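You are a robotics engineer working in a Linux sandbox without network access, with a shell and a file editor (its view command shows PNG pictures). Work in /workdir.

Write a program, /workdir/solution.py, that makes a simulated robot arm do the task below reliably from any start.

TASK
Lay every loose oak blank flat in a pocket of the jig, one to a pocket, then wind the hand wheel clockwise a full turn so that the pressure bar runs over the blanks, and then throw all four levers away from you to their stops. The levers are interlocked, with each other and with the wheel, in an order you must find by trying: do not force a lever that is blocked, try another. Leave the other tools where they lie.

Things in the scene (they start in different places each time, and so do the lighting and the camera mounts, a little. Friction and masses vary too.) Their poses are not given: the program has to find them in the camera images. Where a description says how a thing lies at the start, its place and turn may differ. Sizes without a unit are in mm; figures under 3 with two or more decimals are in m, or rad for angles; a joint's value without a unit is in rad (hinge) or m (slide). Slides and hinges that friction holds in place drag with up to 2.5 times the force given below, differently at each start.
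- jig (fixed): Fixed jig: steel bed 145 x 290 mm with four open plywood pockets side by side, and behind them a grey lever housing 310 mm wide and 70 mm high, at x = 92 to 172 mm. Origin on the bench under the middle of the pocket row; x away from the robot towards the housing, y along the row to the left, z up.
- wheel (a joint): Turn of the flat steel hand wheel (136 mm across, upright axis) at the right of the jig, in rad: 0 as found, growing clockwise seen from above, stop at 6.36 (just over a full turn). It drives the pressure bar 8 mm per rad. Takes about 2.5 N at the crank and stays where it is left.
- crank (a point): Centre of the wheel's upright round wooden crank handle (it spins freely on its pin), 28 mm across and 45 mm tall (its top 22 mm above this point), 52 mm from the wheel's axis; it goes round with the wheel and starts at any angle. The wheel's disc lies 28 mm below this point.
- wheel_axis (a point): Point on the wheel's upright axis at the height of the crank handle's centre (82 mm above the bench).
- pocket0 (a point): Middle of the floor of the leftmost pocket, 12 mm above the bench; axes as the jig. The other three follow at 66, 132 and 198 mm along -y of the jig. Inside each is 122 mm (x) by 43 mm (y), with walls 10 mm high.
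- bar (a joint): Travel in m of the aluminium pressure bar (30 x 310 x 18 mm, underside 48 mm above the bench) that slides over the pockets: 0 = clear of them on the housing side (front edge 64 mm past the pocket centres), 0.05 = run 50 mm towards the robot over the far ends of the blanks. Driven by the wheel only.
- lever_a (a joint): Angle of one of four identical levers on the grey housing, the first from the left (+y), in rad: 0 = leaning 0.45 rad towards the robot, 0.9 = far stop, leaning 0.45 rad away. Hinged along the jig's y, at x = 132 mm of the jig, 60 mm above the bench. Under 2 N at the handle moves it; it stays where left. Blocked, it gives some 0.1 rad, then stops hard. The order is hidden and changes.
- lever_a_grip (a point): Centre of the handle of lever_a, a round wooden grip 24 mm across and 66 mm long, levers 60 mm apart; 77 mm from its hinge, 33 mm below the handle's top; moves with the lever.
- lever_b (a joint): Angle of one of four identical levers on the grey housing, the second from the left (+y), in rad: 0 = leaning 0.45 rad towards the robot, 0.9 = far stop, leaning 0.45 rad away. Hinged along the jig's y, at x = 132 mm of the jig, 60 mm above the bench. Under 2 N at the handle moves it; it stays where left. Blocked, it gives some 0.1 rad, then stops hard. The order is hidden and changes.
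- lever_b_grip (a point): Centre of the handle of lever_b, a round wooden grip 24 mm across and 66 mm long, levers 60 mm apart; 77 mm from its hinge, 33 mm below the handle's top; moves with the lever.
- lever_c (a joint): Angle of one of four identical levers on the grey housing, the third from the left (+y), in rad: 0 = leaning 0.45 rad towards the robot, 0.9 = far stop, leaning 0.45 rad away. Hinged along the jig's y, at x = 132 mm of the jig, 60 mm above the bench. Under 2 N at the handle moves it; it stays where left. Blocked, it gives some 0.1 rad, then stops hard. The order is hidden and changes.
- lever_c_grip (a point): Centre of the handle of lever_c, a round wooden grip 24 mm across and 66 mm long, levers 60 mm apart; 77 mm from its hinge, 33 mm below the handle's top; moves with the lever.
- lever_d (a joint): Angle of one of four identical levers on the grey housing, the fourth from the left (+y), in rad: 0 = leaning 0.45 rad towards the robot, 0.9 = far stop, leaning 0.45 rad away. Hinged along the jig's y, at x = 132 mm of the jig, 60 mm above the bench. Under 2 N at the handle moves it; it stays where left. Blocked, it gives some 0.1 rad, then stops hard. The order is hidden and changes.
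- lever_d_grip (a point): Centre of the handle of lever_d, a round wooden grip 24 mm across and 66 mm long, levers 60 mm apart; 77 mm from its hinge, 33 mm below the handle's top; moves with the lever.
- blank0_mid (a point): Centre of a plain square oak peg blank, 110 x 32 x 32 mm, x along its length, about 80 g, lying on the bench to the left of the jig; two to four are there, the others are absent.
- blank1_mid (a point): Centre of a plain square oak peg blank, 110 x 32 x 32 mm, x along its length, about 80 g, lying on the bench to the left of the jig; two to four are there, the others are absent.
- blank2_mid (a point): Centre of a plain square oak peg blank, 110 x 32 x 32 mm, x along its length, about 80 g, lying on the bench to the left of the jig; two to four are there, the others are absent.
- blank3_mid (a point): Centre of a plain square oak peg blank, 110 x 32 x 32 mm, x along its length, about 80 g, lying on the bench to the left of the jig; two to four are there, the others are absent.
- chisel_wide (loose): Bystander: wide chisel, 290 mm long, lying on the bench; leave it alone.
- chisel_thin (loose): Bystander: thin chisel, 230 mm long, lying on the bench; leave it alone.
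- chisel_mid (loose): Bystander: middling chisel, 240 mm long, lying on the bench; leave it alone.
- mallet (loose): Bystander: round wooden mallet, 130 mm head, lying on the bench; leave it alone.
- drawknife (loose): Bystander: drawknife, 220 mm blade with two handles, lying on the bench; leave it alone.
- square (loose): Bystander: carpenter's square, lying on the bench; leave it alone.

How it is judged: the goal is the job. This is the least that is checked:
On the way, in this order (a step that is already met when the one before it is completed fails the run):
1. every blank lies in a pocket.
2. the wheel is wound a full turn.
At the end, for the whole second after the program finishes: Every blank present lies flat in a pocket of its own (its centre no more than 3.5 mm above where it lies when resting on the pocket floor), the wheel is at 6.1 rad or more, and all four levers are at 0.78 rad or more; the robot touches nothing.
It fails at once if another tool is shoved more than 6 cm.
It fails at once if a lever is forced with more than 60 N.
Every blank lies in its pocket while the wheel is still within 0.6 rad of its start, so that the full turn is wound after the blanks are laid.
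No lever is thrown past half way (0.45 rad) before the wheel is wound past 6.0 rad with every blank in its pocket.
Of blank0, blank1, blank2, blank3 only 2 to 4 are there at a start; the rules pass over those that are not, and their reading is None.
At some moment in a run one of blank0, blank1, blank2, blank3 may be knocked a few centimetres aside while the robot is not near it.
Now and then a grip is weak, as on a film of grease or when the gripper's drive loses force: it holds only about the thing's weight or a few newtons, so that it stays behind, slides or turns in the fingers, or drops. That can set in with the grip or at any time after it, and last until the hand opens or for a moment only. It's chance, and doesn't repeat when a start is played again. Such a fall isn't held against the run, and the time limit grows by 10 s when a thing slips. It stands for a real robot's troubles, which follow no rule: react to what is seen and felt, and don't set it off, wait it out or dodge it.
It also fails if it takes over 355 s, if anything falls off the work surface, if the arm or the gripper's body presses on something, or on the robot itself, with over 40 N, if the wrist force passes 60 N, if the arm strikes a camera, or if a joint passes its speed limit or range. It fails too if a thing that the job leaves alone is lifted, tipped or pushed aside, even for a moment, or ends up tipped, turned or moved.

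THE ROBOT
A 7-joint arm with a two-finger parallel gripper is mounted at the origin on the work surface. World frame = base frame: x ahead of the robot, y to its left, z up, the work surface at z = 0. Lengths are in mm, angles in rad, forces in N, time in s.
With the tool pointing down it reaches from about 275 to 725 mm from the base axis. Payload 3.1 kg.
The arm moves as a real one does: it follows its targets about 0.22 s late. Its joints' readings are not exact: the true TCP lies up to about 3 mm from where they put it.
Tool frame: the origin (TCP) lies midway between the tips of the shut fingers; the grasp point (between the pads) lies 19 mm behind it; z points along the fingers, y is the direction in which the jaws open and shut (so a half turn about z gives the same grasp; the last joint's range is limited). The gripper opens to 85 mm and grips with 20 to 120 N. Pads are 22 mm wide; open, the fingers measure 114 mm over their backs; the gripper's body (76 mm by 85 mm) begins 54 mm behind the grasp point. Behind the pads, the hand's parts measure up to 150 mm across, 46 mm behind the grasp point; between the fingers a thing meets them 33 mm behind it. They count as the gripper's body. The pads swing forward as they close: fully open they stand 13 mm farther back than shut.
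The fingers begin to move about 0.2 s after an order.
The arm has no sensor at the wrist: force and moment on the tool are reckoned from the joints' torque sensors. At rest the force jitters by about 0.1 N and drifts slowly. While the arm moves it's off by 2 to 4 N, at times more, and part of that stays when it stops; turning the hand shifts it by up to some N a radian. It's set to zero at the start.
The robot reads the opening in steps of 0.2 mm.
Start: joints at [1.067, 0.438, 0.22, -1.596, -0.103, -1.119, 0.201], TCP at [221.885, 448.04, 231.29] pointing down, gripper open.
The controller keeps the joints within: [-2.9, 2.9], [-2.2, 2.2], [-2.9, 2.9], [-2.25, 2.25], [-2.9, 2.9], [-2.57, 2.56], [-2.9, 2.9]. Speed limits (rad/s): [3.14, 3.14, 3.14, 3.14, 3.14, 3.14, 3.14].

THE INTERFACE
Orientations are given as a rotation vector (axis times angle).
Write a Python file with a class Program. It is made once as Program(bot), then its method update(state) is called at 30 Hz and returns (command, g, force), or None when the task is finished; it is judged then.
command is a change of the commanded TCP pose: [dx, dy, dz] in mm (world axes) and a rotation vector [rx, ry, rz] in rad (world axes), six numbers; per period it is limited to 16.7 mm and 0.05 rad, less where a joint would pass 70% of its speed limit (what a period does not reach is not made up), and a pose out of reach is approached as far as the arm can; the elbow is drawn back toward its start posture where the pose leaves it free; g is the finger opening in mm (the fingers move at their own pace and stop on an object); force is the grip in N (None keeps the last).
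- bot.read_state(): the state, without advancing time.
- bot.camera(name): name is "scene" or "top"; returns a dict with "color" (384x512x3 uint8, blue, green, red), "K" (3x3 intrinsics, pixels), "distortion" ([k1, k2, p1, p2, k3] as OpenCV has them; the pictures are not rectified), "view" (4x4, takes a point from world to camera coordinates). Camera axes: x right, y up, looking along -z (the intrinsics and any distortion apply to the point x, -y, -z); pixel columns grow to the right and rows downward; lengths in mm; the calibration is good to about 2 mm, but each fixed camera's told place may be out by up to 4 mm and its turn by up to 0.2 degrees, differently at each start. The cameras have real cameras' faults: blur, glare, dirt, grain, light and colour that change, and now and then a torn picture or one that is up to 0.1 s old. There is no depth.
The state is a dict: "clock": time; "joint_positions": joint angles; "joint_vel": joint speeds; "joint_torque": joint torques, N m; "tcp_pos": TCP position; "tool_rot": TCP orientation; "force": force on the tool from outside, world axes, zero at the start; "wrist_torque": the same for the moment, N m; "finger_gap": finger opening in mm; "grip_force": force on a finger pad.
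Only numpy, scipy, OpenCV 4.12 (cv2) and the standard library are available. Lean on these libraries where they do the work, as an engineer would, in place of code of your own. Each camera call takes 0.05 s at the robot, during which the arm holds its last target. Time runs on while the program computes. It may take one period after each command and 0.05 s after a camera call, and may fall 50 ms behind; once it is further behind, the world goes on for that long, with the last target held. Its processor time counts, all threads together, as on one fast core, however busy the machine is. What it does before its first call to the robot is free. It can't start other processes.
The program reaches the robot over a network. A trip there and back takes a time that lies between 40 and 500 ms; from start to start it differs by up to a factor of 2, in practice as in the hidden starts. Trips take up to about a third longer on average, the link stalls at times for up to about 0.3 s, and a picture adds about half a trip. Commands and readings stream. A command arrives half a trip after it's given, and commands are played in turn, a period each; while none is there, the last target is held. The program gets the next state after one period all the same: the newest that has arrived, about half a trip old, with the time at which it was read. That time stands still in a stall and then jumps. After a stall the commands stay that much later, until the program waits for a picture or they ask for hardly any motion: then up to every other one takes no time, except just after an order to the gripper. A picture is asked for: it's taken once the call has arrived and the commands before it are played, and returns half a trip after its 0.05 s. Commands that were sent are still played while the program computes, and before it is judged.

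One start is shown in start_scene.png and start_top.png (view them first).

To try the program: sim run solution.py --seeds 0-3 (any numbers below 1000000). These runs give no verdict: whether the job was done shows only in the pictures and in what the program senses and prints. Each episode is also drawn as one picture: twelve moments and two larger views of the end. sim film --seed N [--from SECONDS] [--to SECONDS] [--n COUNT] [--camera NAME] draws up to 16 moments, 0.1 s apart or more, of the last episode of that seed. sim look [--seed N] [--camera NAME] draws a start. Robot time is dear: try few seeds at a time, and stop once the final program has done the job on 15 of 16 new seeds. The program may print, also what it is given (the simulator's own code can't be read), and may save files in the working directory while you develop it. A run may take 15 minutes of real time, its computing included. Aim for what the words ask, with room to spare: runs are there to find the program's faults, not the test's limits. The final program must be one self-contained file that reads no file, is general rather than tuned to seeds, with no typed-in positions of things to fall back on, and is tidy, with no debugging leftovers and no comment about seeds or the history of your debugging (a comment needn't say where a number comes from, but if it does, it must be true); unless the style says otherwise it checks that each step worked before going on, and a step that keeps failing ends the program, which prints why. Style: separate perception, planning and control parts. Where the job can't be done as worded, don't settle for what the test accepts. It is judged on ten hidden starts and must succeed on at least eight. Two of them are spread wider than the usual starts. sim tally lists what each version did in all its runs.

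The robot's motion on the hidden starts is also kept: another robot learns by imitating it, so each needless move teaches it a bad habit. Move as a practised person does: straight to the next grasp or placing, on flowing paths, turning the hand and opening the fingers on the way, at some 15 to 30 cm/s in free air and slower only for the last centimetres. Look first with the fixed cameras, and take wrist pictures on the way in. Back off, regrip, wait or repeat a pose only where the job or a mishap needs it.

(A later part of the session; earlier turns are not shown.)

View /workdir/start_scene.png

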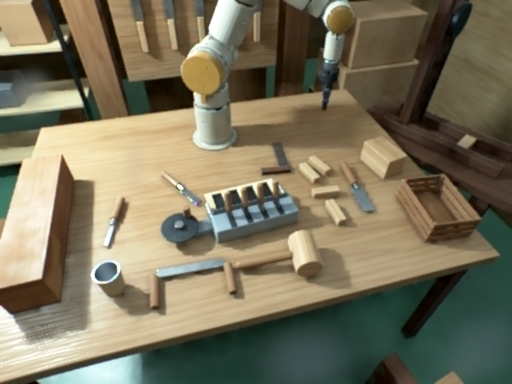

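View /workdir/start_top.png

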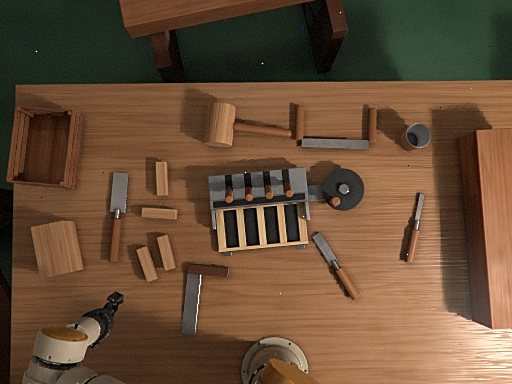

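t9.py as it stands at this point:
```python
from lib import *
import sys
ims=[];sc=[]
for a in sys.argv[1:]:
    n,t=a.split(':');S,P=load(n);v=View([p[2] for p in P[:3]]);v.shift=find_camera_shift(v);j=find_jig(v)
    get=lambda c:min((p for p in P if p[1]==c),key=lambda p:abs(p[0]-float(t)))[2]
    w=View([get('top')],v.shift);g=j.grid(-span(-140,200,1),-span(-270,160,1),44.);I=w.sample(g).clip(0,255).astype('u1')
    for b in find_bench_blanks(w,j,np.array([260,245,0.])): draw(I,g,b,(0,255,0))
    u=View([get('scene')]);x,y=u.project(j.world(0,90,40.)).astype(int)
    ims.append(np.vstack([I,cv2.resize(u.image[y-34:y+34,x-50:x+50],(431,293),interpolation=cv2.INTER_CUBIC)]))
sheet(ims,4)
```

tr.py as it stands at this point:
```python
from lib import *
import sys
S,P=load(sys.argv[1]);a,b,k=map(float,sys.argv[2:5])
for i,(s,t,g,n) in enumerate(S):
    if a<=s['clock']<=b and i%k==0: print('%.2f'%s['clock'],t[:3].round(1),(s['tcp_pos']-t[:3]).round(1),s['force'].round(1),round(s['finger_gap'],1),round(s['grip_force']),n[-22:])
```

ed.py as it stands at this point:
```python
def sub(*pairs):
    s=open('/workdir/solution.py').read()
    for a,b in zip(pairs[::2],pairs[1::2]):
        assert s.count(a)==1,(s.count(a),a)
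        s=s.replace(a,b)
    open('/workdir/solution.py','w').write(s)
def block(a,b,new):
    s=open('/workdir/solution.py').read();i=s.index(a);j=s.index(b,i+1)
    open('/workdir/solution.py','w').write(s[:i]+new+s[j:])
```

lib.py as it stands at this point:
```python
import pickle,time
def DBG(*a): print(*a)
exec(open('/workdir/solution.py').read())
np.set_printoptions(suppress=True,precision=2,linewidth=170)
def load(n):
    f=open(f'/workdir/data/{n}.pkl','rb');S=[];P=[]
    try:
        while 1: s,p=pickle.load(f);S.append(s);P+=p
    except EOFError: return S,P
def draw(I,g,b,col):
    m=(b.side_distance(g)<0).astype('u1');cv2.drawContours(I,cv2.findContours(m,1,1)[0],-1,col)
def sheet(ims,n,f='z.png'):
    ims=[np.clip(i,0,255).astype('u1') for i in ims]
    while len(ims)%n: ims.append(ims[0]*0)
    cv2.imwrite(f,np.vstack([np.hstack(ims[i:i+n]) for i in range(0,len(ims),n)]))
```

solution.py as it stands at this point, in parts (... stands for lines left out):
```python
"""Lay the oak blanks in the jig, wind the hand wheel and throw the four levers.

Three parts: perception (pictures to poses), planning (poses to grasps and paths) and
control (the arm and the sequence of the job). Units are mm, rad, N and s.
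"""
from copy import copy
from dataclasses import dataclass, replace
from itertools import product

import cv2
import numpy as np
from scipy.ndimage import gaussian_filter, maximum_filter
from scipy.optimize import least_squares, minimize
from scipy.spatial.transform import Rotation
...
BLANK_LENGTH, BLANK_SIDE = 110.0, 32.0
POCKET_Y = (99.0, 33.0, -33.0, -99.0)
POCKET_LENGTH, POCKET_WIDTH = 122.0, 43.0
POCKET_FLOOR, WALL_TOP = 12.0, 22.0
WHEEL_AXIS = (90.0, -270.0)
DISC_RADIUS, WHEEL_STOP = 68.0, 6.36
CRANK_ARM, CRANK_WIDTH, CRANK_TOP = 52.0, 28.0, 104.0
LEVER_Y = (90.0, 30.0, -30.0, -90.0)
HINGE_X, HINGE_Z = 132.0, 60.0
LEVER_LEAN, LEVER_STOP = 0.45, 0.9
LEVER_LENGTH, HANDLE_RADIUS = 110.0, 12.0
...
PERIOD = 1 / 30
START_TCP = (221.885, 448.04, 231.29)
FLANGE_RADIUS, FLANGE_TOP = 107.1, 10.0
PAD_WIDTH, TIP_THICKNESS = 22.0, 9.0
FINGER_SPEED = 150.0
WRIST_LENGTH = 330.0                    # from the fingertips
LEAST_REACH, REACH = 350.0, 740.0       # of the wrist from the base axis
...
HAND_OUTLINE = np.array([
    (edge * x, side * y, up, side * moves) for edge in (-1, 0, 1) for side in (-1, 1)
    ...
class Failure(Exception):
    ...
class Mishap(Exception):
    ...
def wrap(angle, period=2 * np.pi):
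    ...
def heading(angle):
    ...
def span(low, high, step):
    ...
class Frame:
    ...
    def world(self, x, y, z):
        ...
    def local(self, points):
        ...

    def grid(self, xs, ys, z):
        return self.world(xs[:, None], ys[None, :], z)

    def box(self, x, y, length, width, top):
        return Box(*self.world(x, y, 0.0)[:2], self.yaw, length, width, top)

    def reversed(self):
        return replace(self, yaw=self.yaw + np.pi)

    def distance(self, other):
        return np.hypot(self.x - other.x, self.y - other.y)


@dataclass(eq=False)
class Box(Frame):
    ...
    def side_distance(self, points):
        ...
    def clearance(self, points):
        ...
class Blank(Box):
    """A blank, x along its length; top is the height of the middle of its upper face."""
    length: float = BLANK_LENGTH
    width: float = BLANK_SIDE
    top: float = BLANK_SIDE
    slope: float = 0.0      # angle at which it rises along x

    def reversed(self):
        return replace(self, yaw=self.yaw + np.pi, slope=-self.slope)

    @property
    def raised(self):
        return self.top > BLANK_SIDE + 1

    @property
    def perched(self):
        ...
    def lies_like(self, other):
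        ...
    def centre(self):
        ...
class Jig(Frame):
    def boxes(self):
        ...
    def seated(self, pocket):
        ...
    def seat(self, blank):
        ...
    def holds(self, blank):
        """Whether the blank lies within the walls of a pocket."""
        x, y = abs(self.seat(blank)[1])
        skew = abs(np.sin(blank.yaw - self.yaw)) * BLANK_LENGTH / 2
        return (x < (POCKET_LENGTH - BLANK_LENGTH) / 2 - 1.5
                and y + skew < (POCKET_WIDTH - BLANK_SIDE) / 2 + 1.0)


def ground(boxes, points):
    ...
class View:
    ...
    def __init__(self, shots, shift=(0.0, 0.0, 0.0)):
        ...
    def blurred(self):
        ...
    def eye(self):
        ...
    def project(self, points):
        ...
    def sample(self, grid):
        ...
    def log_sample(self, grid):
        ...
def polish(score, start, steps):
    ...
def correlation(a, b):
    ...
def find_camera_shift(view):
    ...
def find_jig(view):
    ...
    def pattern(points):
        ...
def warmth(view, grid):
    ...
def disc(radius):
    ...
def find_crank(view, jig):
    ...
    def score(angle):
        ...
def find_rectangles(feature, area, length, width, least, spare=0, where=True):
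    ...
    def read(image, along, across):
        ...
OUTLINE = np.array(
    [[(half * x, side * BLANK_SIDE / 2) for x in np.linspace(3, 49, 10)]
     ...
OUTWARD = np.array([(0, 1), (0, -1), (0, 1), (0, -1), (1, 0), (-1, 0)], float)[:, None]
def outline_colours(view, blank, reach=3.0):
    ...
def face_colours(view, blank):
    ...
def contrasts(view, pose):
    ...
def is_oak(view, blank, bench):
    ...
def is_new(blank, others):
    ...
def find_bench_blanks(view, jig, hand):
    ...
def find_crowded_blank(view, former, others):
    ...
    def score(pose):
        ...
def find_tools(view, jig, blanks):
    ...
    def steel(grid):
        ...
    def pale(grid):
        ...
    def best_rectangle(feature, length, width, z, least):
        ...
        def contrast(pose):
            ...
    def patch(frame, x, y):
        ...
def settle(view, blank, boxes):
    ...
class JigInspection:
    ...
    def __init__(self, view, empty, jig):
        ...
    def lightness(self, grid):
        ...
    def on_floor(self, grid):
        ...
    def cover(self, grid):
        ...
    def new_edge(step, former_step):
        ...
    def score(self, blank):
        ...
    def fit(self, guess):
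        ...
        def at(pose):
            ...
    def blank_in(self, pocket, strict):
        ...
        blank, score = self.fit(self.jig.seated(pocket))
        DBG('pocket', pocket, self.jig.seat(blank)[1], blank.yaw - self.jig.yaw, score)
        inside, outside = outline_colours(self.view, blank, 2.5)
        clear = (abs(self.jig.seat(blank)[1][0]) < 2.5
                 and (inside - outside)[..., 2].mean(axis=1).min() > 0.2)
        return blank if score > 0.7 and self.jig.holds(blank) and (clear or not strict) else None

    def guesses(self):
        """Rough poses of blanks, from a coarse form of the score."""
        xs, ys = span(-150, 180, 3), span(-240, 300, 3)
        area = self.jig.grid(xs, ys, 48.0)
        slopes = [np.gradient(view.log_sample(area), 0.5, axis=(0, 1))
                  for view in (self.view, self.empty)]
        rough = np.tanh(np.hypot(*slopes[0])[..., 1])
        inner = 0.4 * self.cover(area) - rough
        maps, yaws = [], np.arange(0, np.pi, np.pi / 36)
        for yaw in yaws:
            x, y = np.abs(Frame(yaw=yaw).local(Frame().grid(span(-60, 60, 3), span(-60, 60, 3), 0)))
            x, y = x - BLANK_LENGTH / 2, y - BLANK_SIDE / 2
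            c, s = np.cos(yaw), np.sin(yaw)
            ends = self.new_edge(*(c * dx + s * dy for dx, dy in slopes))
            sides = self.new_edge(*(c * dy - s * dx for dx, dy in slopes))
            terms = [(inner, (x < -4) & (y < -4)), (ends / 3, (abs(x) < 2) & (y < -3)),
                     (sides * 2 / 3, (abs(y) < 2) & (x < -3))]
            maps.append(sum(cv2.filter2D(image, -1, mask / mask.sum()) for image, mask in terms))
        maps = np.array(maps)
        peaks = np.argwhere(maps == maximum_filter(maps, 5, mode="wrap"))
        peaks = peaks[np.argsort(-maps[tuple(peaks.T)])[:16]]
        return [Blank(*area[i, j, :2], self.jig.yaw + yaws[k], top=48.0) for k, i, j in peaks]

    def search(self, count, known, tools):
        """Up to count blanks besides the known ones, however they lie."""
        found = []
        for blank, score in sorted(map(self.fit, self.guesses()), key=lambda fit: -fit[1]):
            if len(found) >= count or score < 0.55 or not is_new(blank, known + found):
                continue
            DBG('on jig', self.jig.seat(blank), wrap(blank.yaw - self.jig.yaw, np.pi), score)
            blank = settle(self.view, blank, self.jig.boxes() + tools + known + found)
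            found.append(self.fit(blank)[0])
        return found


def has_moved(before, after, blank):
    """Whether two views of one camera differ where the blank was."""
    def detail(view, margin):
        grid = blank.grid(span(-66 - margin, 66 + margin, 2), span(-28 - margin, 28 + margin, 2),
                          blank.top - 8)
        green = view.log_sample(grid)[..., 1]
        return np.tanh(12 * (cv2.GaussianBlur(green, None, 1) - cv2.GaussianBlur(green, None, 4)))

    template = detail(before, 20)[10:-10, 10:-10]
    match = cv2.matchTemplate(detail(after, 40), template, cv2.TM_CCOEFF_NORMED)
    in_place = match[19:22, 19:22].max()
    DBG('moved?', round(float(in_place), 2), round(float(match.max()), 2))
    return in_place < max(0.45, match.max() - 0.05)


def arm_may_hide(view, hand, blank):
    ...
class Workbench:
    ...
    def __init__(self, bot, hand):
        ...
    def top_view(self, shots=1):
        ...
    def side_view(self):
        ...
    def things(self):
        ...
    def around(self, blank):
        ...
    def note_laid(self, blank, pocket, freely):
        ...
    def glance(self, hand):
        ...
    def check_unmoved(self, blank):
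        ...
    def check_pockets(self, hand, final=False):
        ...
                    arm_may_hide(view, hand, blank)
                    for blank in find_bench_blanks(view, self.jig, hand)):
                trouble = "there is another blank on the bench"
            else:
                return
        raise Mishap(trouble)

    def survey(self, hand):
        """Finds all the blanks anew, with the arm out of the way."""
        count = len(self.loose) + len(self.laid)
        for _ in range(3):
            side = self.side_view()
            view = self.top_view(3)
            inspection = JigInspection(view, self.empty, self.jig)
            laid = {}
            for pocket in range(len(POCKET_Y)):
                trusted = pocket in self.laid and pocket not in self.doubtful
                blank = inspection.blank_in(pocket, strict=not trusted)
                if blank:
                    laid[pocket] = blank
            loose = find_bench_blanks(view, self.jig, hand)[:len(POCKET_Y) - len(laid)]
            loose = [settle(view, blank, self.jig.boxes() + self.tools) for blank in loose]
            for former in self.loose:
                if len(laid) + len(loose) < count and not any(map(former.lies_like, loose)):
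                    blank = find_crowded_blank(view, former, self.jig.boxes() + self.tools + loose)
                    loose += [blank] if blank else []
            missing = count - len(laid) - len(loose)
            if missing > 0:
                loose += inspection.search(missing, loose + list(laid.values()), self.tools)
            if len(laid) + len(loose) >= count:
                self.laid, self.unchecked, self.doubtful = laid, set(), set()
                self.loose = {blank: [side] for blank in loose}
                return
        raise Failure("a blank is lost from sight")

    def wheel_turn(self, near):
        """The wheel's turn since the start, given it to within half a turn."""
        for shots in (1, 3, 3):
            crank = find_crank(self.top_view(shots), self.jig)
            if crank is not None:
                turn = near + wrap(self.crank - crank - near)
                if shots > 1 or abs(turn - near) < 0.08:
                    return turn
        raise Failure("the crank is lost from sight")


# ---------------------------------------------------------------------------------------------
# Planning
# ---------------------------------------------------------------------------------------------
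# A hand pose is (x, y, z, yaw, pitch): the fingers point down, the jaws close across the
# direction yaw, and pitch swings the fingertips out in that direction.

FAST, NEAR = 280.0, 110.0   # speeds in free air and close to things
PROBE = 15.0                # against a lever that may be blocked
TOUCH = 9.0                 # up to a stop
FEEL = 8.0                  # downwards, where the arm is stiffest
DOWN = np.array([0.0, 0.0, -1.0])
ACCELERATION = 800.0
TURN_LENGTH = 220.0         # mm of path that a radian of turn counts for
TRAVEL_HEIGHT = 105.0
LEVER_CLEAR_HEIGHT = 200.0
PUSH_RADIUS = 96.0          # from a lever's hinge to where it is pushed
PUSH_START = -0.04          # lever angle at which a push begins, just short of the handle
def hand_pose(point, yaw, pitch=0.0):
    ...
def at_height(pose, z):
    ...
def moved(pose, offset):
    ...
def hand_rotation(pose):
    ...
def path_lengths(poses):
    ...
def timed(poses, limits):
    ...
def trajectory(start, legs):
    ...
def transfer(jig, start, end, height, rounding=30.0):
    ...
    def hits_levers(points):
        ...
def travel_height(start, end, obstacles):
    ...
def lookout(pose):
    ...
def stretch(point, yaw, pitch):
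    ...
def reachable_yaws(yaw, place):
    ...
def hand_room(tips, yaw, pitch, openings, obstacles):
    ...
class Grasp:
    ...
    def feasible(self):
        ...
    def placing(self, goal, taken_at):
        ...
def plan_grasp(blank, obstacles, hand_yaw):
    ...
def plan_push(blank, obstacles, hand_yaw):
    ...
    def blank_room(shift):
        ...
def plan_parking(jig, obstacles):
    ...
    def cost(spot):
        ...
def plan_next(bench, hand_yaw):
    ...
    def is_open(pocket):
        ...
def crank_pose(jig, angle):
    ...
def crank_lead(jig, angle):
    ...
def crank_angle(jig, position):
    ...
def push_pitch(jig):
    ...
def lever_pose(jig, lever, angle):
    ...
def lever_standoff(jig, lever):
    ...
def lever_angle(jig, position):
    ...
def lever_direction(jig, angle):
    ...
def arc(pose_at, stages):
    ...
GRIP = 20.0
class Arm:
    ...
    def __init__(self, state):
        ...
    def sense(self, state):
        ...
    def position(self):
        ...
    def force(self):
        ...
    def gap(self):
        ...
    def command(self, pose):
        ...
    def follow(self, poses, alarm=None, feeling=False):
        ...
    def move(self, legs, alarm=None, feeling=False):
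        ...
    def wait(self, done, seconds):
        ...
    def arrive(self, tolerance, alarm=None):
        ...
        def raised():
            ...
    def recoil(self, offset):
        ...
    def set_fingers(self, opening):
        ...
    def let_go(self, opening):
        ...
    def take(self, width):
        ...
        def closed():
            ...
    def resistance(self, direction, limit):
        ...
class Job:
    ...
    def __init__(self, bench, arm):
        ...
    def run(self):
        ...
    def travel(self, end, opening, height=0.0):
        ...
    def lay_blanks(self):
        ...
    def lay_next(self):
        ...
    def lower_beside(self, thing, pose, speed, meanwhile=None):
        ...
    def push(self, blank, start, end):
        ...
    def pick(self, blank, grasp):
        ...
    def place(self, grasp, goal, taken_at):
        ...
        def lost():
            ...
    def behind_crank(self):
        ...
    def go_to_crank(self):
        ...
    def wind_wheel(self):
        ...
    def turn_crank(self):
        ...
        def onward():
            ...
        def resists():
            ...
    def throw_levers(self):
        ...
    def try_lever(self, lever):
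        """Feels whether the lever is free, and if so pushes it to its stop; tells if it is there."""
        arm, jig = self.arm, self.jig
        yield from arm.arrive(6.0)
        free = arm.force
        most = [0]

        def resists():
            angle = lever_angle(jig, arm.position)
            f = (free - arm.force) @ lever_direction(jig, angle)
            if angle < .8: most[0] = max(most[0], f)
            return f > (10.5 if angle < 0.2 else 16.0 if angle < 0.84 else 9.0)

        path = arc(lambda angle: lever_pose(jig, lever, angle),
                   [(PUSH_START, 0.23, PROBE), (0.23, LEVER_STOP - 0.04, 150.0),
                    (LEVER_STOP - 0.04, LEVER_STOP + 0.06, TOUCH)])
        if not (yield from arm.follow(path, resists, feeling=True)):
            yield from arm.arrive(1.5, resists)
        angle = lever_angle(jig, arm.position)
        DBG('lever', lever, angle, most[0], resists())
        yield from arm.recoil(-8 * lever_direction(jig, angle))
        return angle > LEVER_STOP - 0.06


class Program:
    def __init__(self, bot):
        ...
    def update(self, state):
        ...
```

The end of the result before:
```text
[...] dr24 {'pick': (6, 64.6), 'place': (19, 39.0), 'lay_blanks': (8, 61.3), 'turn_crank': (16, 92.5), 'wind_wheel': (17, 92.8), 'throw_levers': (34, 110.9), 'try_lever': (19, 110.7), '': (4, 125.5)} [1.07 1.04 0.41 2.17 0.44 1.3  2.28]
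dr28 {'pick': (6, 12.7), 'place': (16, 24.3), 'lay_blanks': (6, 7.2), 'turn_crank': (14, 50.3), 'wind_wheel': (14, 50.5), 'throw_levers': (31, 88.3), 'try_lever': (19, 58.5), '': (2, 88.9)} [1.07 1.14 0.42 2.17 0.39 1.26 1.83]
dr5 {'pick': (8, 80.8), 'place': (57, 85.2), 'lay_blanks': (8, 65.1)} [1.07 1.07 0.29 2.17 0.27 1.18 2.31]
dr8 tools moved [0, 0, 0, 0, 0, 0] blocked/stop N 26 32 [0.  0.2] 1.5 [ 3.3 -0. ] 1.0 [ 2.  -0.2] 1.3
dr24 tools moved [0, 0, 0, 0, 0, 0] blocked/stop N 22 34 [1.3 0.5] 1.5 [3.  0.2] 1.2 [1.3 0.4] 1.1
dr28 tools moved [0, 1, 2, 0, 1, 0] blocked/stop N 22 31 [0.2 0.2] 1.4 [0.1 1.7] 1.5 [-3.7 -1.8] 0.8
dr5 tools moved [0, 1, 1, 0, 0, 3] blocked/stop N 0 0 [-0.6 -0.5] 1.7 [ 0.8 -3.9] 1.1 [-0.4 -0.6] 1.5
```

```bash
cd /workdir; python3 t9.py dr5:62.4 dr5:65.2 dr5:76.9 dr5:81; python3 tr.py dr5 55 58.5 8;  python3 tr.py dr5 73 74.6 3;  python3 tr.py dr5 84.6 86 3; grep -A40 'seed 5:' last.log | tail -12
```

View /workdir/z.png

```text
55.24 [ 466.1 -130.6   60.3] [-7.5 25.  46.5] [ 4.1 -0.6 -0.2] 31.6 21 next/place/move/follow
55.51 [ 471.8 -130.9   42.8] [-10.    3.3  44.2] [ 3.2 -1.8  1.3] 31.6 21 next/place/move/follow
55.77 [ 472.3 -130.9   41.1] [-7.2  1.4 17.2] [ 2.4 -1.5 -0.2] 31.6 21 next/place/arrive/wait
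56.04 [ 472.3 -130.9   41. ] [-1.4  0.5  2.4] [ 3.5 -1.9 -0. ] 31.6 21 next/place/move/follow
56.31 [ 472.3 -130.9   39.5] [ 0.1 -0.   2.2] [ 3.  -2.2  0.1] 31.6 21 next/place/move/follow
56.58 [ 472.3 -130.9   37.4] [ 0.6 -0.1  3.8] [ 2.9 -2.2  0.6] 31.6 21 next/place/move/follow
56.84 [ 472.3 -130.9   35.2] [ 1.3 -0.3  4.3] [ 3.3 -2.4  0.4] 31.6 21 next/place/move/follow
57.11 [ 472.3 -130.9   33.1] [ 1.  -0.2  4.3] [ 3.9 -1.7  0.6] 31.6 21 next/place/move/follow
57.38 [ 472.3 -130.9   31. ] [ 0.3 -0.   4. ] [ 4.2 -1.8  0.6] 31.6 21 next/place/move/follow
57.64 [ 472.3 -130.9   30.1] [ 0.1 -0.   2.8] [ 4.2 -1.4  1.3] 31.6 21 next/place/arrive/wait
58.43 [ 472.3 -130.9   34.1] [ 0.1 -0.  -3.9] [ 3.9 -1.4  1.5] 45.6 0 ext/pick/travel/follow
73.07 [ 466.5 -136.4   26.4] [ 0.  -0.   2.7] [ 4.5 -2.2  1.4] 52.0 0 wer_beside/move/follow
73.17 [ 466.5 -136.4   26. ] [-0.   0.   2.2] [ 4.4 -2.4  1.2] 52.0 0 wer_beside/move/follow
73.53 [ 466.5 -136.4   26. ] [-0.1  0.   0.2] [ 4.7 -2.7  1. ] 52.0 0 _next/pick/take/follow
73.62 [ 466.5 -136.4   26.4] [-0.   0.  -0.4] [ 4.9 -2.5  1. ] 52.0 0 _next/pick/take/follow
73.72 [ 466.5 -136.4   27.8] [ 0.   0.  -1.7] [ 4.5 -2.3  1.1] 52.0 0 _next/pick/take/follow
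73.83 [ 466.5 -136.4   29.1] [ 0.  -0.  -3.1] [ 4.6 -2.4  1.2] 48.4 0 _next/pick/take/follow
73.92 [ 466.5 -136.4   30.2] [ 0.1  0.1 -4.1] [ 5.2  3.8 16.2] 33.8 8 next/place/move/follow
74.03 [ 466.5 -136.4   36.8] [  0.7   1.2 -10.5] [4.2 5.7 7.2] 31.6 21 next/place/move/follow
74.12 [ 466.4 -136.3   51.2] [  0.9   1.1 -24.9] [3.4 2.5 5. ] 31.6 21 next/place/move/follow
74.22 [ 464.9 -135.5   66. ] [  1.7   0.3 -39.6] [ 6.   0.5 -1.5] 31.6 20 next/place/move/follow
74.33 [ 461.8 -133.6   71.9] [  2.9  -1.8 -41.9] [ 4.2  1.1 -3.3] 31.6 12 next/place/move/follow
74.42 [ 456.7 -130.6   72. ] [  7.8  -5.8 -31.5] [ 2.6  0.1 -2.9] 31.6 6 next/place/move/follow
74.53 [ 456.2 -130.2   73.8] [  9.5  -6.6 -18.6] [ 3.2 -1.4 -0.9] 18.7 0 y_blanks/travel/follow
84.67 [ 458.  -130.3   66.8] [ 0.2 24.6 41.7] [ 3.8 -1.1  1. ] 31.6 21 next/place/move/follow
84.77 [ 460.3 -130.4   58.9] [-4.8  9.8 45.2] [ 4.5 -2.2  1.1] 31.6 21 next/place/move/follow
84.87 [ 462.4 -130.5   52.3] [-5.3  4.8 43. ] [ 5.5 -0.9  1.7] 31.6 21 next/place/move/follow
84.97 [ 464.4 -130.6   45.6] [-7.3  0.8 35.5] [ 5.1 -2.9  0.9] 31.6 21 next/place/move/follow
85.07 [ 466.1 -130.6   40.2] [-9.1 -1.2 27.9] [ 5.4 -2.1 -0.5] 31.6 21 next/place/move/follow
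85.17 [ 466.3 -130.6   39.7] [-6.4 -0.3 19.5] [ 4.5 -2.2  0.8] 31.6 21 next/place/arrive/wait
    65.2 on jig (2, array([ 0.94, -6.6 ])) 0.04 1.10
    65.2 plan ((0.70), (-38.76)) -0.04 44.00 5.55e-16 ((0.0), (5.55e-16), (18.0), (52.0)) 4.28 2
    73.2 pocket 0 [0.01 1.6 ] 0.00 0.70
    73.2 pocket 3 [ 0.41 -0.32] 0.02 0.56
    Looking again: the blank slipped from the fingers.
    76.9 pocket 2 [ 0.81 -4.11] -0.01 1.12
    76.9 plan ((-14.57), (554.36)) -1.31 32.00 5.55e-16 ((0.0), (-5.55e-16), (18.0), (56.0)) 12.0 2
seed 5 drawn, picture: /workdir/pics/film_72_5.png
seed 8 drawn, picture: /workdir/pics/film_72_8.png
seed 24 drawn, picture: /workdir/pics/film_72_24.png
seed 28 drawn, picture: /workdir/pics/film_72_28.png
4 run
```

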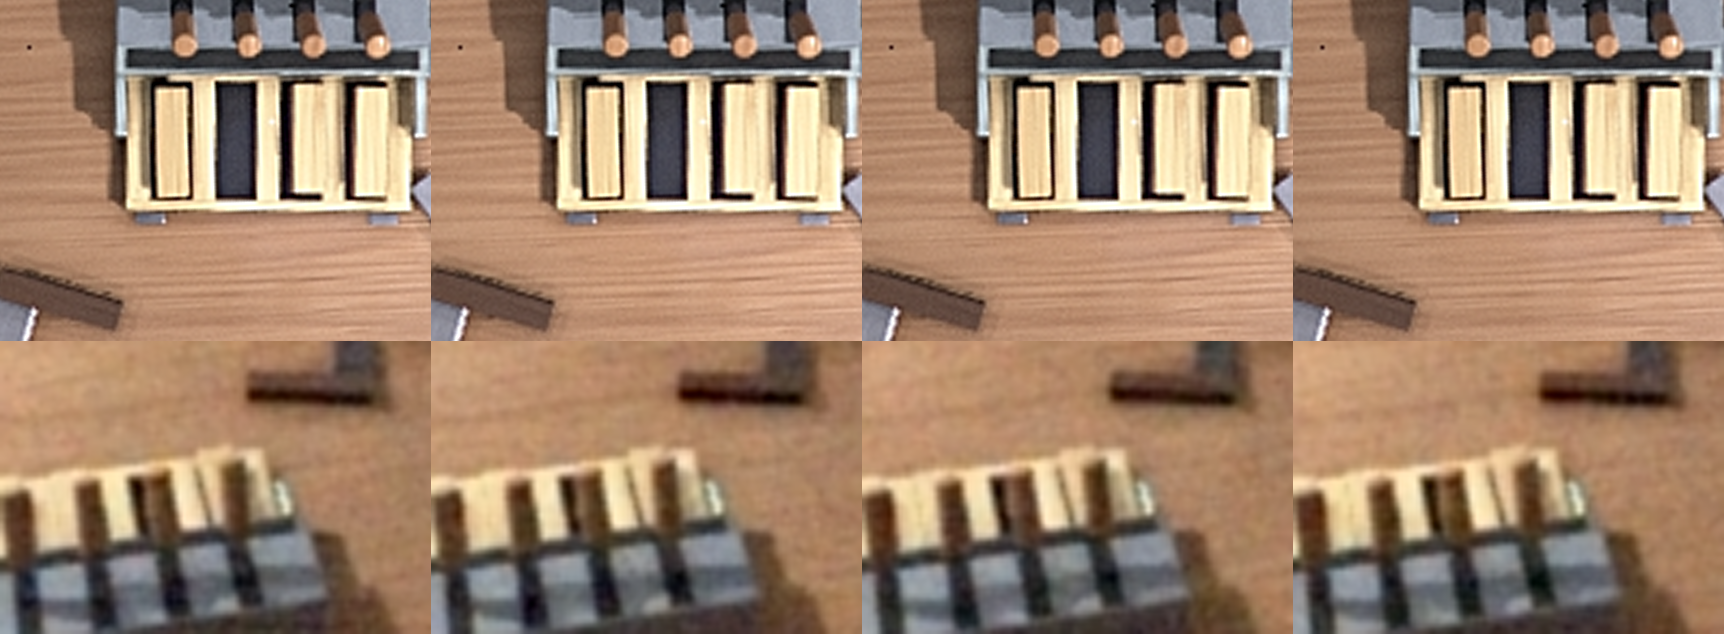

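```bash
cd /workdir; python3 - <<'E'
from ed import *
block('    def search(','def has_moved','''    @cached_property
    def fits(self):
        return sorted(map(self.fit, self.guesses()), key=lambda fit: -fit[1])

    def stray(self, least_score, known, tools):
        """The clearest blank besides the known ones, however it lies; or None."""
        for blank, score in self.fits:
            if score > least_score and is_new(blank, known):
                DBG('on jig', self.jig.seat(blank), wrap(blank.yaw - self.jig.yaw, np.pi), score)
                return self.fit(settle(self.view, blank, self.jig.boxes() + tools + known))[0]
        return None


''')
sub('''    def guesses(self):''','''    def is_empty(self, pocket):
        floor = self.jig.seated(pocket).grid(span(-50, 50, 5), span(-14, 14, 4), WALL_TOP)
        return self.lightness(floor).mean() < 0.15

    def guesses(self):''','(POCKET_WIDTH - BLANK_SIDE) / 2 + 1.0','(POCKET_WIDTH - BLANK_SIDE) / 2 + 3.0')
block('    def survey(','    def wheel_turn','''    def survey(self, hand):
        """Finds all the blanks anew, with the arm out of the way."""
        count = len(self.loose) + len(self.laid)
        for _ in range(3):
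            side = self.side_view()
            laid, loose = self.find_all(self.top_view(3), hand, count)
            if len(laid) + len(loose) >= count:
                self.laid, self.unchecked, self.doubtful = laid, set(), set()
                self.loose = {blank: [side] for blank in loose}
                return
        raise Failure("a blank is lost from sight")

    def find_all(self, view, hand, count):
        """The laid and the loose blanks; less clear ones only while the count is not met."""
        inspection = JigInspection(view, self.empty, self.jig)
        laid, covered = {}, False
        for pocket in range(len(POCKET_Y)):
            trusted = pocket in self.laid and pocket not in self.doubtful
            blank = inspection.blank_in(pocket, strict=not trusted)
            if blank:
                laid[pocket] = blank
            elif not inspection.is_empty(pocket):
                covered = True
        loose = find_bench_blanks(view, self.jig, hand)[:len(POCKET_Y) - len(laid)]
        fixed = self.jig.boxes() + self.tools
        loose = [settle(view, blank, fixed) for blank in loose]

        def add_strays(least_score, limit):
            while len(laid) + len(loose) < limit:
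                stray = inspection.stray(least_score, [*loose, *laid.values()], self.tools)
                if not stray:
                    return
                loose.append(stray)

        add_strays(0.8, len(POCKET_Y) if covered else count)
        if covered:
            add_strays(0.6, count)
        for former in self.loose:
            found = former.raised or any(map(former.lies_like, loose))
            if not found and len(laid) + len(loose) < count:
                blank = find_crowded_blank(view, former, fixed + loose)
                loose += [blank] if blank else []
        add_strays(0.5, count)
        return laid, loose

''')
sub('found = former.raised','accounted_for = former.raised','if not found and','if not accounted_for and',
'''        most = [0]
''','','''            f = (free - arm.force) @ lever_direction(jig, angle)
            if angle < .8: most[0] = max(most[0], f)
            return f >''','''            force = (free - arm.force) @ lever_direction(jig, angle)
            return force >''',"angle, most[0], resists()","angle, resists()",
'''    def reversed(self):
        return replace(self, yaw=self.yaw + np.pi, slope=-self.slope)

''','','from itertools','from functools import cached_property\nfrom itertools')
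E
cp solution.py debug_copy.py; sed -i '/DBG(/d' solution.py
cat > t11.py <<'E'
from lib import *
for n in 'dr5 dr8 dr24 dr28 dr9 dr11 dr2 dr16'.split():
    S,P=load(n)
    class Bot:
        i=-1
        def camera(s,c): s.i+=1;return P[s.i][2]
    b=Workbench(Bot(),np.array(START_TCP));c=len(b.loose);Q=[p for p in P if 'survey' in p[3] and p[1]=='top']
    for i in range(0,len(Q),3):
        l,o=b.find_all(View([q[2] for q in Q[i:i+3]],b.shift),np.array([260,245,150.]),c);b.laid=l;b.loose=dict.fromkeys(o)
        print(n,round(Q[i][0]),c,list(l),[(*map(round,b.jig.local(x.centre)),round(x.top)) for x in o])
E
python3 t11.py; awk 'length>100{print FNR}' solution.py; sed -n '/^GRIP/,$p' solution.py
```

```text
dr5 9 4 [] [(-15, 554, 32), (-107, 451, 32), (95, 377, 32), (-38, 122, 54)]
dr5 31 4 [0] [(-15, 554, 32), (-107, 451, 32), (10, 186, 32)]
dr5 49 4 [0] [(-14, 554, 32), (-58, 194, 32), (0, -100, 44)]
dr5 65 4 [0] [(-15, 554, 32), (0, -100, 44), (1, -39, 44)]
dr5 77 4 [0] [(-15, 554, 32), (0, -100, 44), (1, -37, 44)]
dr8 9 3 [] [(237, 308, 32), (133, 334, 32), (3, 97, 44)]
dr8 26 3 [] [(2, 225, 32), (242, 381, 32), (133, 334, 32)]
dr8 33 3 [] [(242, 382, 32), (133, 334, 32), (-1, 97, 44)]
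dr8 50 3 [] [(-1, 225, 32), (242, 382, 32), (133, 334, 32)]
dr8 58 3 [] [(242, 381, 32), (133, 334, 32), (-21, 57, 54)]
dr24 10 3 [] [(86, 432, 32), (128, 213, 32), (-12, 86, 54)]
dr24 21 3 [] [(86, 432, 32), (128, 213, 32), (-12, 87, 54)]
dr24 50 3 [0, 2] [(134, 172, 32)]
dr24 63 3 [0, 2] [(184, 170, 32)]
dr24 72 3 [0, 2] [(182, 171, 32)]
dr28 9 3 [1] [(-18, 538, 32), (84, 503, 32)]
dr28 28 3 [1, 2] [(-21, 138, 54)]
dr9 10 4 [] [(106, 369, 32), (-2, 185, 38), (-21, 380, 32), (51, 519, 32)]
dr9 29 4 [0] [(106, 369, 32), (51, 519, 32), (-21, 379, 32)]
dr9 45 4 [0] [(47, 407, 32), (51, 518, 32), (1, -100, 44)]
dr9 55 4 [0] [(51, 519, 32), (1, -100, 44), (1, 29, 44)]
dr11 10 4 [] [(186, 368, 32), (102, 498, 32), (-19, 387, 32), (5, 89, 53)]
dr11 33 4 [] [(155, 513, 32), (186, 368, 32), (-1, -100, 44), (-7, 11, 54)]
dr11 55 4 [] [(155, 513, 32), (1, 201, 32), (0, -33, 44), (-1, -99, 44)]
dr2 8 4 [] [(187, 301, 32), (92, 377, 32), (-154, 428, 32), (-56, 98, 54)]
dr2 31 4 [] [(187, 301, 32), (-154, 428, 32), (0, -100, 44), (-2, 95, 44)]
dr2 52 4 [2] [(5, 212, 32), (-154, 428, 32), (0, -100, 44)]
dr16 9 3 [1] [(-171, 386, 32), (47, 472, 32)]
1404
GRIP = 20.0


class Arm:
    """Motions of the arm and the gripper, as generators of one command a period."""

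    def __init__(self, state):
        self.state = state
        self.stale = 0      # periods since the last new reading
        x_axis = Rotation.from_rotvec(state["tool_rot"]).apply([1, 0, 0])
        self.target = hand_pose(START_TCP, np.arctan2(x_axis[1], x_axis[0]))
        self.opening = 85.0

    def sense(self, state):
        self.stale = self.stale + 1 if state["clock"] == self.state["clock"] else 0
        self.state = state

    @property
    def position(self):
        return np.asarray(self.state["tcp_pos"])

    @property
    def force(self):
        return np.asarray(self.state["force"])

    @property
    def gap(self):
        return self.state["finger_gap"]

    def command(self, pose):
        turn = hand_rotation(pose) * hand_rotation(self.target).inv()
        change = np.append(pose[:3] - self.target[:3], turn.as_rotvec())
        self.target = pose
        return change, self.opening, GRIP

    def follow(self, poses, alarm=None, feeling=False):
        """Runs through the poses and returns None, or stops and returns what the alarm raises.

        When feeling its way, the arm does not go on without fresh readings.
        """
        for pose in poses:
            while feeling and self.stale > 1:
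                yield self.command(self.target)
            raised = alarm and alarm()
            if raised:
                return raised
            yield self.command(pose)
        return None

    def move(self, legs, alarm=None, feeling=False):
        return (yield from self.follow(trajectory(self.target, legs), alarm, feeling))

    def wait(self, done, seconds):
        """Holds still until done() is true or the time is up; returns done()."""
        deadline = self.state["clock"] + seconds
        while not done() and self.state["clock"] < deadline:
            yield self.command(self.target)
        return done()

    def arrive(self, tolerance, alarm=None):
        """Lets the arm catch up with its target; returns what the alarm raises meanwhile."""
        def raised():
            return alarm and alarm()

        yield from self.wait(
            lambda: raised() or np.linalg.norm(self.position - self.target[:3]) < tolerance, 0.9)
        still = np.abs(self.state["joint_vel"]).max() < 0.03
        short = np.linalg.norm(self.position - self.target[:3]) > max(tolerance, 4.0)
        if still and short and not raised() and np.linalg.norm(self.force) < 20:
            # The controller has dropped the part of the motion that was out of reach.
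            self.target = np.append(self.position, self.target[3:])
        return raised()

    def recoil(self, offset):
        """Takes the target back at once to the given offset from where the hand is."""
        goal = np.append(self.position + offset, self.target[3:])
        count = int(np.linalg.norm(goal - self.target) / 6) + 2
        yield from self.follow(np.linspace(self.target, goal, count)[1:])

    def set_fingers(self, opening):
        self.opening = opening
        yield self.command(self.target)

    def let_go(self, opening):
        yield from self.set_fingers(opening)
        yield from self.wait(lambda: self.gap > opening - 5 or self.gap < 20, 1.0)

    def take(self, width):
        """Closes on a thing of about that width; returns where the hand was then, or None.

        The pads press on downwards after they close, so the hand begins to rise as they do.
        """
        opening = self.opening
        yield from self.set_fingers(0.0)
        closing = [self.target] * int((opening - width) / FINGER_SPEED / PERIOD - 1)
        rising = trajectory(self.target, [(moved(self.target, -4 * DOWN), 14.0, 0)])

        def closed():
            return self.gap < width + 2

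        if not (yield from self.follow([*closing, *rising], closed)):
            yield from self.wait(closed, 0.8)
        return self.position if self.gap < opening - 4 else None

    def resistance(self, direction, limit):
        """An alarm for a force against the direction that has grown by the limit from now."""
        base = self.force
        return lambda: (base - self.force) @ direction > limit


class Job:
    """The steps of the job, each checked before the next."""

    def __init__(self, bench, arm):
        self.bench, self.arm, self.jig = bench, arm, bench.jig
        self.wound = 0.0

    def run(self):
        yield from self.lay_blanks()
        yield from self.wind_wheel()
        yield from self.throw_levers()
        print(f"Done: {len(self.bench.laid)} blanks laid, wheel wound {self.wound:.2f} rad, "
              "four levers thrown.")

    def travel(self, end, opening, height=0.0):
        """Takes the empty hand to a pose, setting the fingers on the way."""
        arm = self.arm
        height = max(height, travel_height(arm.target, end, self.bench.things()))
        path = trajectory(arm.target,
                          transfer(self.jig, arm.target, end, height) + [(end, FAST, 0)])
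        lifted = int(np.argmax(path[:, 2] > path[:, 2].max() - 3))
        yield from arm.follow(path[:lifted])
        arm.opening = opening
        yield from arm.follow(path[lifted:])

    # Blanks

    def lay_blanks(self):
        """Ends with the hand above the crank and every blank seen in its pocket."""
        bench, arm = self.bench, self.arm
        mishaps = 0
        while True:
            try:
                if bench.loose:
                    yield from self.lay_next()
                    continue
                yield from self.go_to_crank()
                bench.check_pockets(arm.target, final=True)
                return
            except Mishap as mishap:
                mishaps += 1
                if mishaps > 8:
                    raise Failure(f"laying the blanks keeps failing: {mishap}") from None
                print(f"Looking again: {mishap}.")
                yield from self.travel(lookout(arm.target), arm.opening, CRANK_TOP + 35)
                yield from arm.arrive(20.0)
                bench.survey(arm.target)

    def lay_next(self):
        bench = self.bench
        blank, grasp, pocket = plan_next(bench, self.arm.target[3])
        if not grasp.feasible and not blank.raised:
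            push = plan_push(blank, bench.around(blank), self.arm.target[3])
            if push:
                yield from self.push(blank, *push)
                raise Mishap("a blank had to be pushed to where the fingers can take it")
        taken_at = yield from self.pick(blank, grasp)
        if blank.perched or self.arm.gap > BLANK_SIDE + 2:
            yield from self.place(grasp, plan_parking(self.jig, bench.around(blank)), taken_at)
            yield from self.arm.let_go(self.arm.opening)
            raise Mishap("a blank that was held askew has been put down on the bench")
        freely = yield from self.place(grasp, self.jig.seated(pocket), taken_at)
        bench.note_laid(blank, pocket, freely and not blank.raised)
        bench.glance(self.arm.target)
        yield from self.arm.let_go(self.arm.opening)

    def lower_beside(self, thing, pose, speed, meanwhile=None):
        """Lowers the fingers; meanwhile() runs while the arm catches up."""
        arm = self.arm
        touch = arm.resistance(DOWN, 4.0 if speed < NEAR else 9.0)
        touched = yield from arm.move([(pose, speed, 0)], touch, feeling=speed < NEAR)
        if meanwhile and not touched:
            meanwhile()
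        if touched or (yield from arm.arrive(5.0, touch)):
            yield from arm.recoil(-10 * DOWN)
            raise Mishap(f"the fingers met something on the way down to the {thing}")

    def push(self, blank, start, end):
        arm = self.arm
        yield from self.travel(at_height(start, blank.top + 38), 0.0)
        self.bench.check_unmoved(blank)
        yield from arm.move([(at_height(start, blank.top + 5), NEAR, 0)])
        yield from arm.arrive(2.0)
        yield from self.lower_beside("blank", start, FEEL)
        way = (end - start)[:3] / np.linalg.norm(end - start)
        stuck = arm.resistance(way, 9.0)
        if not (yield from arm.move([(end, 2 * PROBE, 0)], stuck, feeling=True)):
            yield from arm.arrive(3.0, stuck)
        yield from arm.recoil(-5 * way)

    def pick(self, blank, grasp):
        """Takes hold of the blank; returns where the hand was when it did."""
        arm, bench, pose = self.arm, self.bench, grasp.pose
        top = pose[2] + grasp.depth
        yield from self.travel(at_height(pose, top + 38), grasp.opening)
        bench.check_unmoved(blank)
        tight = grasp.clearance < 5 or blank.raised
        if tight:
            yield from arm.move([(at_height(pose, top + 3), NEAR, 0)])
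        yield from arm.arrive(1.5 if tight else 12.0)
        yield from self.lower_beside("blank", pose, FEEL if tight else NEAR,
                                     meanwhile=lambda: bench.check_pockets(pose))
        taken_at = yield from arm.take(BLANK_SIDE)
        if taken_at is None:
            yield from arm.let_go(grasp.opening)
            raise Mishap("the fingers do not close on the blank")
        return taken_at

    def place(self, grasp, goal, taken_at):
        """Carries the blank to its goal, lowers it by feel and orders the fingers open.

        Returns whether it went in without touching anything.
        """
        arm, jig = self.arm, self.jig
        pose = grasp.placing(goal, taken_at)
        # How low a blank hangs is less sure if it was not taken from the bare bench.
        above = at_height(pose, pose[2] + (24 if grasp.blank.raised else 11))
        clear_of_bar = moved(at_height(pose, 72), -10 * heading(jig.yaw))
        height = max(travel_height(arm.target, pose, self.bench.things()), arm.target[2] + 55)
        if np.linalg.norm(arm.target[:2] - pose[:2]) < 20:
            height = clear_of_bar[2]
        legs = transfer(jig, arm.target, clear_of_bar, height)
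        legs += [(clear_of_bar, FAST, 10), (above, 70.0, 0)]

        def lost():
            return arm.gap < BLANK_SIDE - 6

        touched = False
        if not ((yield from arm.move(legs, lost)) or (yield from arm.arrive(3.5, lost))):
            touch = arm.resistance(DOWN, 4.5)
            touched = ((yield from arm.move([(pose, FEEL, 0)], touch, feeling=True))
                       or (yield from arm.arrive(2.0, touch)))
            if touched:
                yield from arm.recoil(-4 * DOWN)
        if lost():
            arm.opening = arm.gap
            raise Mishap("the blank slipped from the fingers")
        yield from arm.set_fingers(arm.gap + 14)
        return not touched

    # Wheel

    def behind_crank(self):
        return crank_pose(self.jig, self.bench.crank - self.wound + 0.25)

    def go_to_crank(self):
        yield from self.travel(at_height(self.behind_crank(), CRANK_TOP + 15), 0.0, CRANK_TOP + 35)

    def wind_wheel(self):
        """Starts above the crank; ends before the first lever with the full turn seen."""
        for attempt in range(4):
            if attempt:
                yield from self.go_to_crank()
            try:
                yield from self.turn_crank()
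            except Mishap as mishap:
                print(f"Looking again: {mishap}.")
            aside = lever_standoff(self.jig, 0)
            yield from self.travel(aside, 0.0, aside[2])
            self.wound = self.bench.wheel_turn(near=self.wound)
            if self.wound > 2 * np.pi - 0.02:
                return
        raise Failure(f"the wheel does not go past {self.wound:.2f} rad")

    def turn_crank(self):
        """Drives the crank round before the shut fingertips, up to the stop.

        The handle rolls on them freely; clamped in them, it would bind against the stiff arm.
        """
        arm, jig, start = self.arm, self.jig, self.bench.crank
        yield from arm.arrive(10.0)
        yield from self.lower_beside("crank", self.behind_crank(), NEAR)
        free = arm.force

        def onward():
            return heading(start - self.wound - np.pi / 2)

        def resists():
            self.wound += wrap(start - crank_angle(jig, arm.position) - self.wound)
            return (free - arm.force) @ onward() > (11.0 if self.wound > 6.25 else 20.0)

        last_bit = max(self.wound - 0.1, WHEEL_STOP - 0.08)
        path = arc(lambda turn: crank_pose(jig, start - turn),
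                   [(self.wound - 0.25, last_bit, NEAR), (last_bit, WHEEL_STOP + 0.1, TOUCH)])
        if not (yield from arm.follow(path, resists, feeling=True)):
            yield from arm.arrive(1.5, resists)
        yield from arm.recoil(-6 * onward())

    # Levers

    def throw_levers(self):
        """Tries the unthrown levers, nearest first, until one goes; twice round at most."""
        waiting, lever = list(range(len(LEVER_Y))), 0
        untried = waiting * 2
        while untried:
            last = lever
            lever = min(untried, key=lambda other: (-untried.count(other), abs(other - last)))
            untried.remove(lever)
            yield from self.arm.move([(lever_standoff(self.jig, last), FAST, 15),
                                      (lever_standoff(self.jig, lever), FAST, 15),
                                      (lever_pose(self.jig, lever, PUSH_START), NEAR, 0)])
            if (yield from self.try_lever(lever)):
                waiting.remove(lever)
                untried = waiting * 2
        clear = moved(self.arm.target, -20 * (heading(self.jig.yaw) + DOWN))
        yield from self.arm.move([(clear, FAST, 0)])
        yield from self.arm.arrive(4.0)
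        if waiting:
            raise Failure(f"{len(waiting)} of the levers stay blocked")

    def try_lever(self, lever):
        """Feels whether the lever is free, and if so pushes it to its stop; tells if it is there."""
        arm, jig = self.arm, self.jig
        yield from arm.arrive(6.0)
        free = arm.force

        def resists():
            angle = lever_angle(jig, arm.position)
            force = (free - arm.force) @ lever_direction(jig, angle)
            return force > (10.5 if angle < 0.2 else 16.0 if angle < 0.84 else 9.0)

        path = arc(lambda angle: lever_pose(jig, lever, angle),
                   [(PUSH_START, 0.23, PROBE), (0.23, LEVER_STOP - 0.04, 150.0),
                    (LEVER_STOP - 0.04, LEVER_STOP + 0.06, TOUCH)])
        if not (yield from arm.follow(path, resists, feeling=True)):
            yield from arm.arrive(1.5, resists)
        angle = lever_angle(jig, arm.position)
        yield from arm.recoil(-8 * lever_direction(jig, angle))
        return angle > LEVER_STOP - 0.06


class Program:
    def __init__(self, bot):
        self.bot = bot
        self.arm = None
        self.steps = None

    def update(self, state):
        try:
            if self.steps is None:
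                self.arm = Arm(state)
                self.steps = Job(Workbench(self.bot, self.arm.target), self.arm).run()
            self.arm.sense(state)
            return next(self.steps, None)
        except Failure as failure:
            print(f"Stopped: {failure}.")
            return None
```

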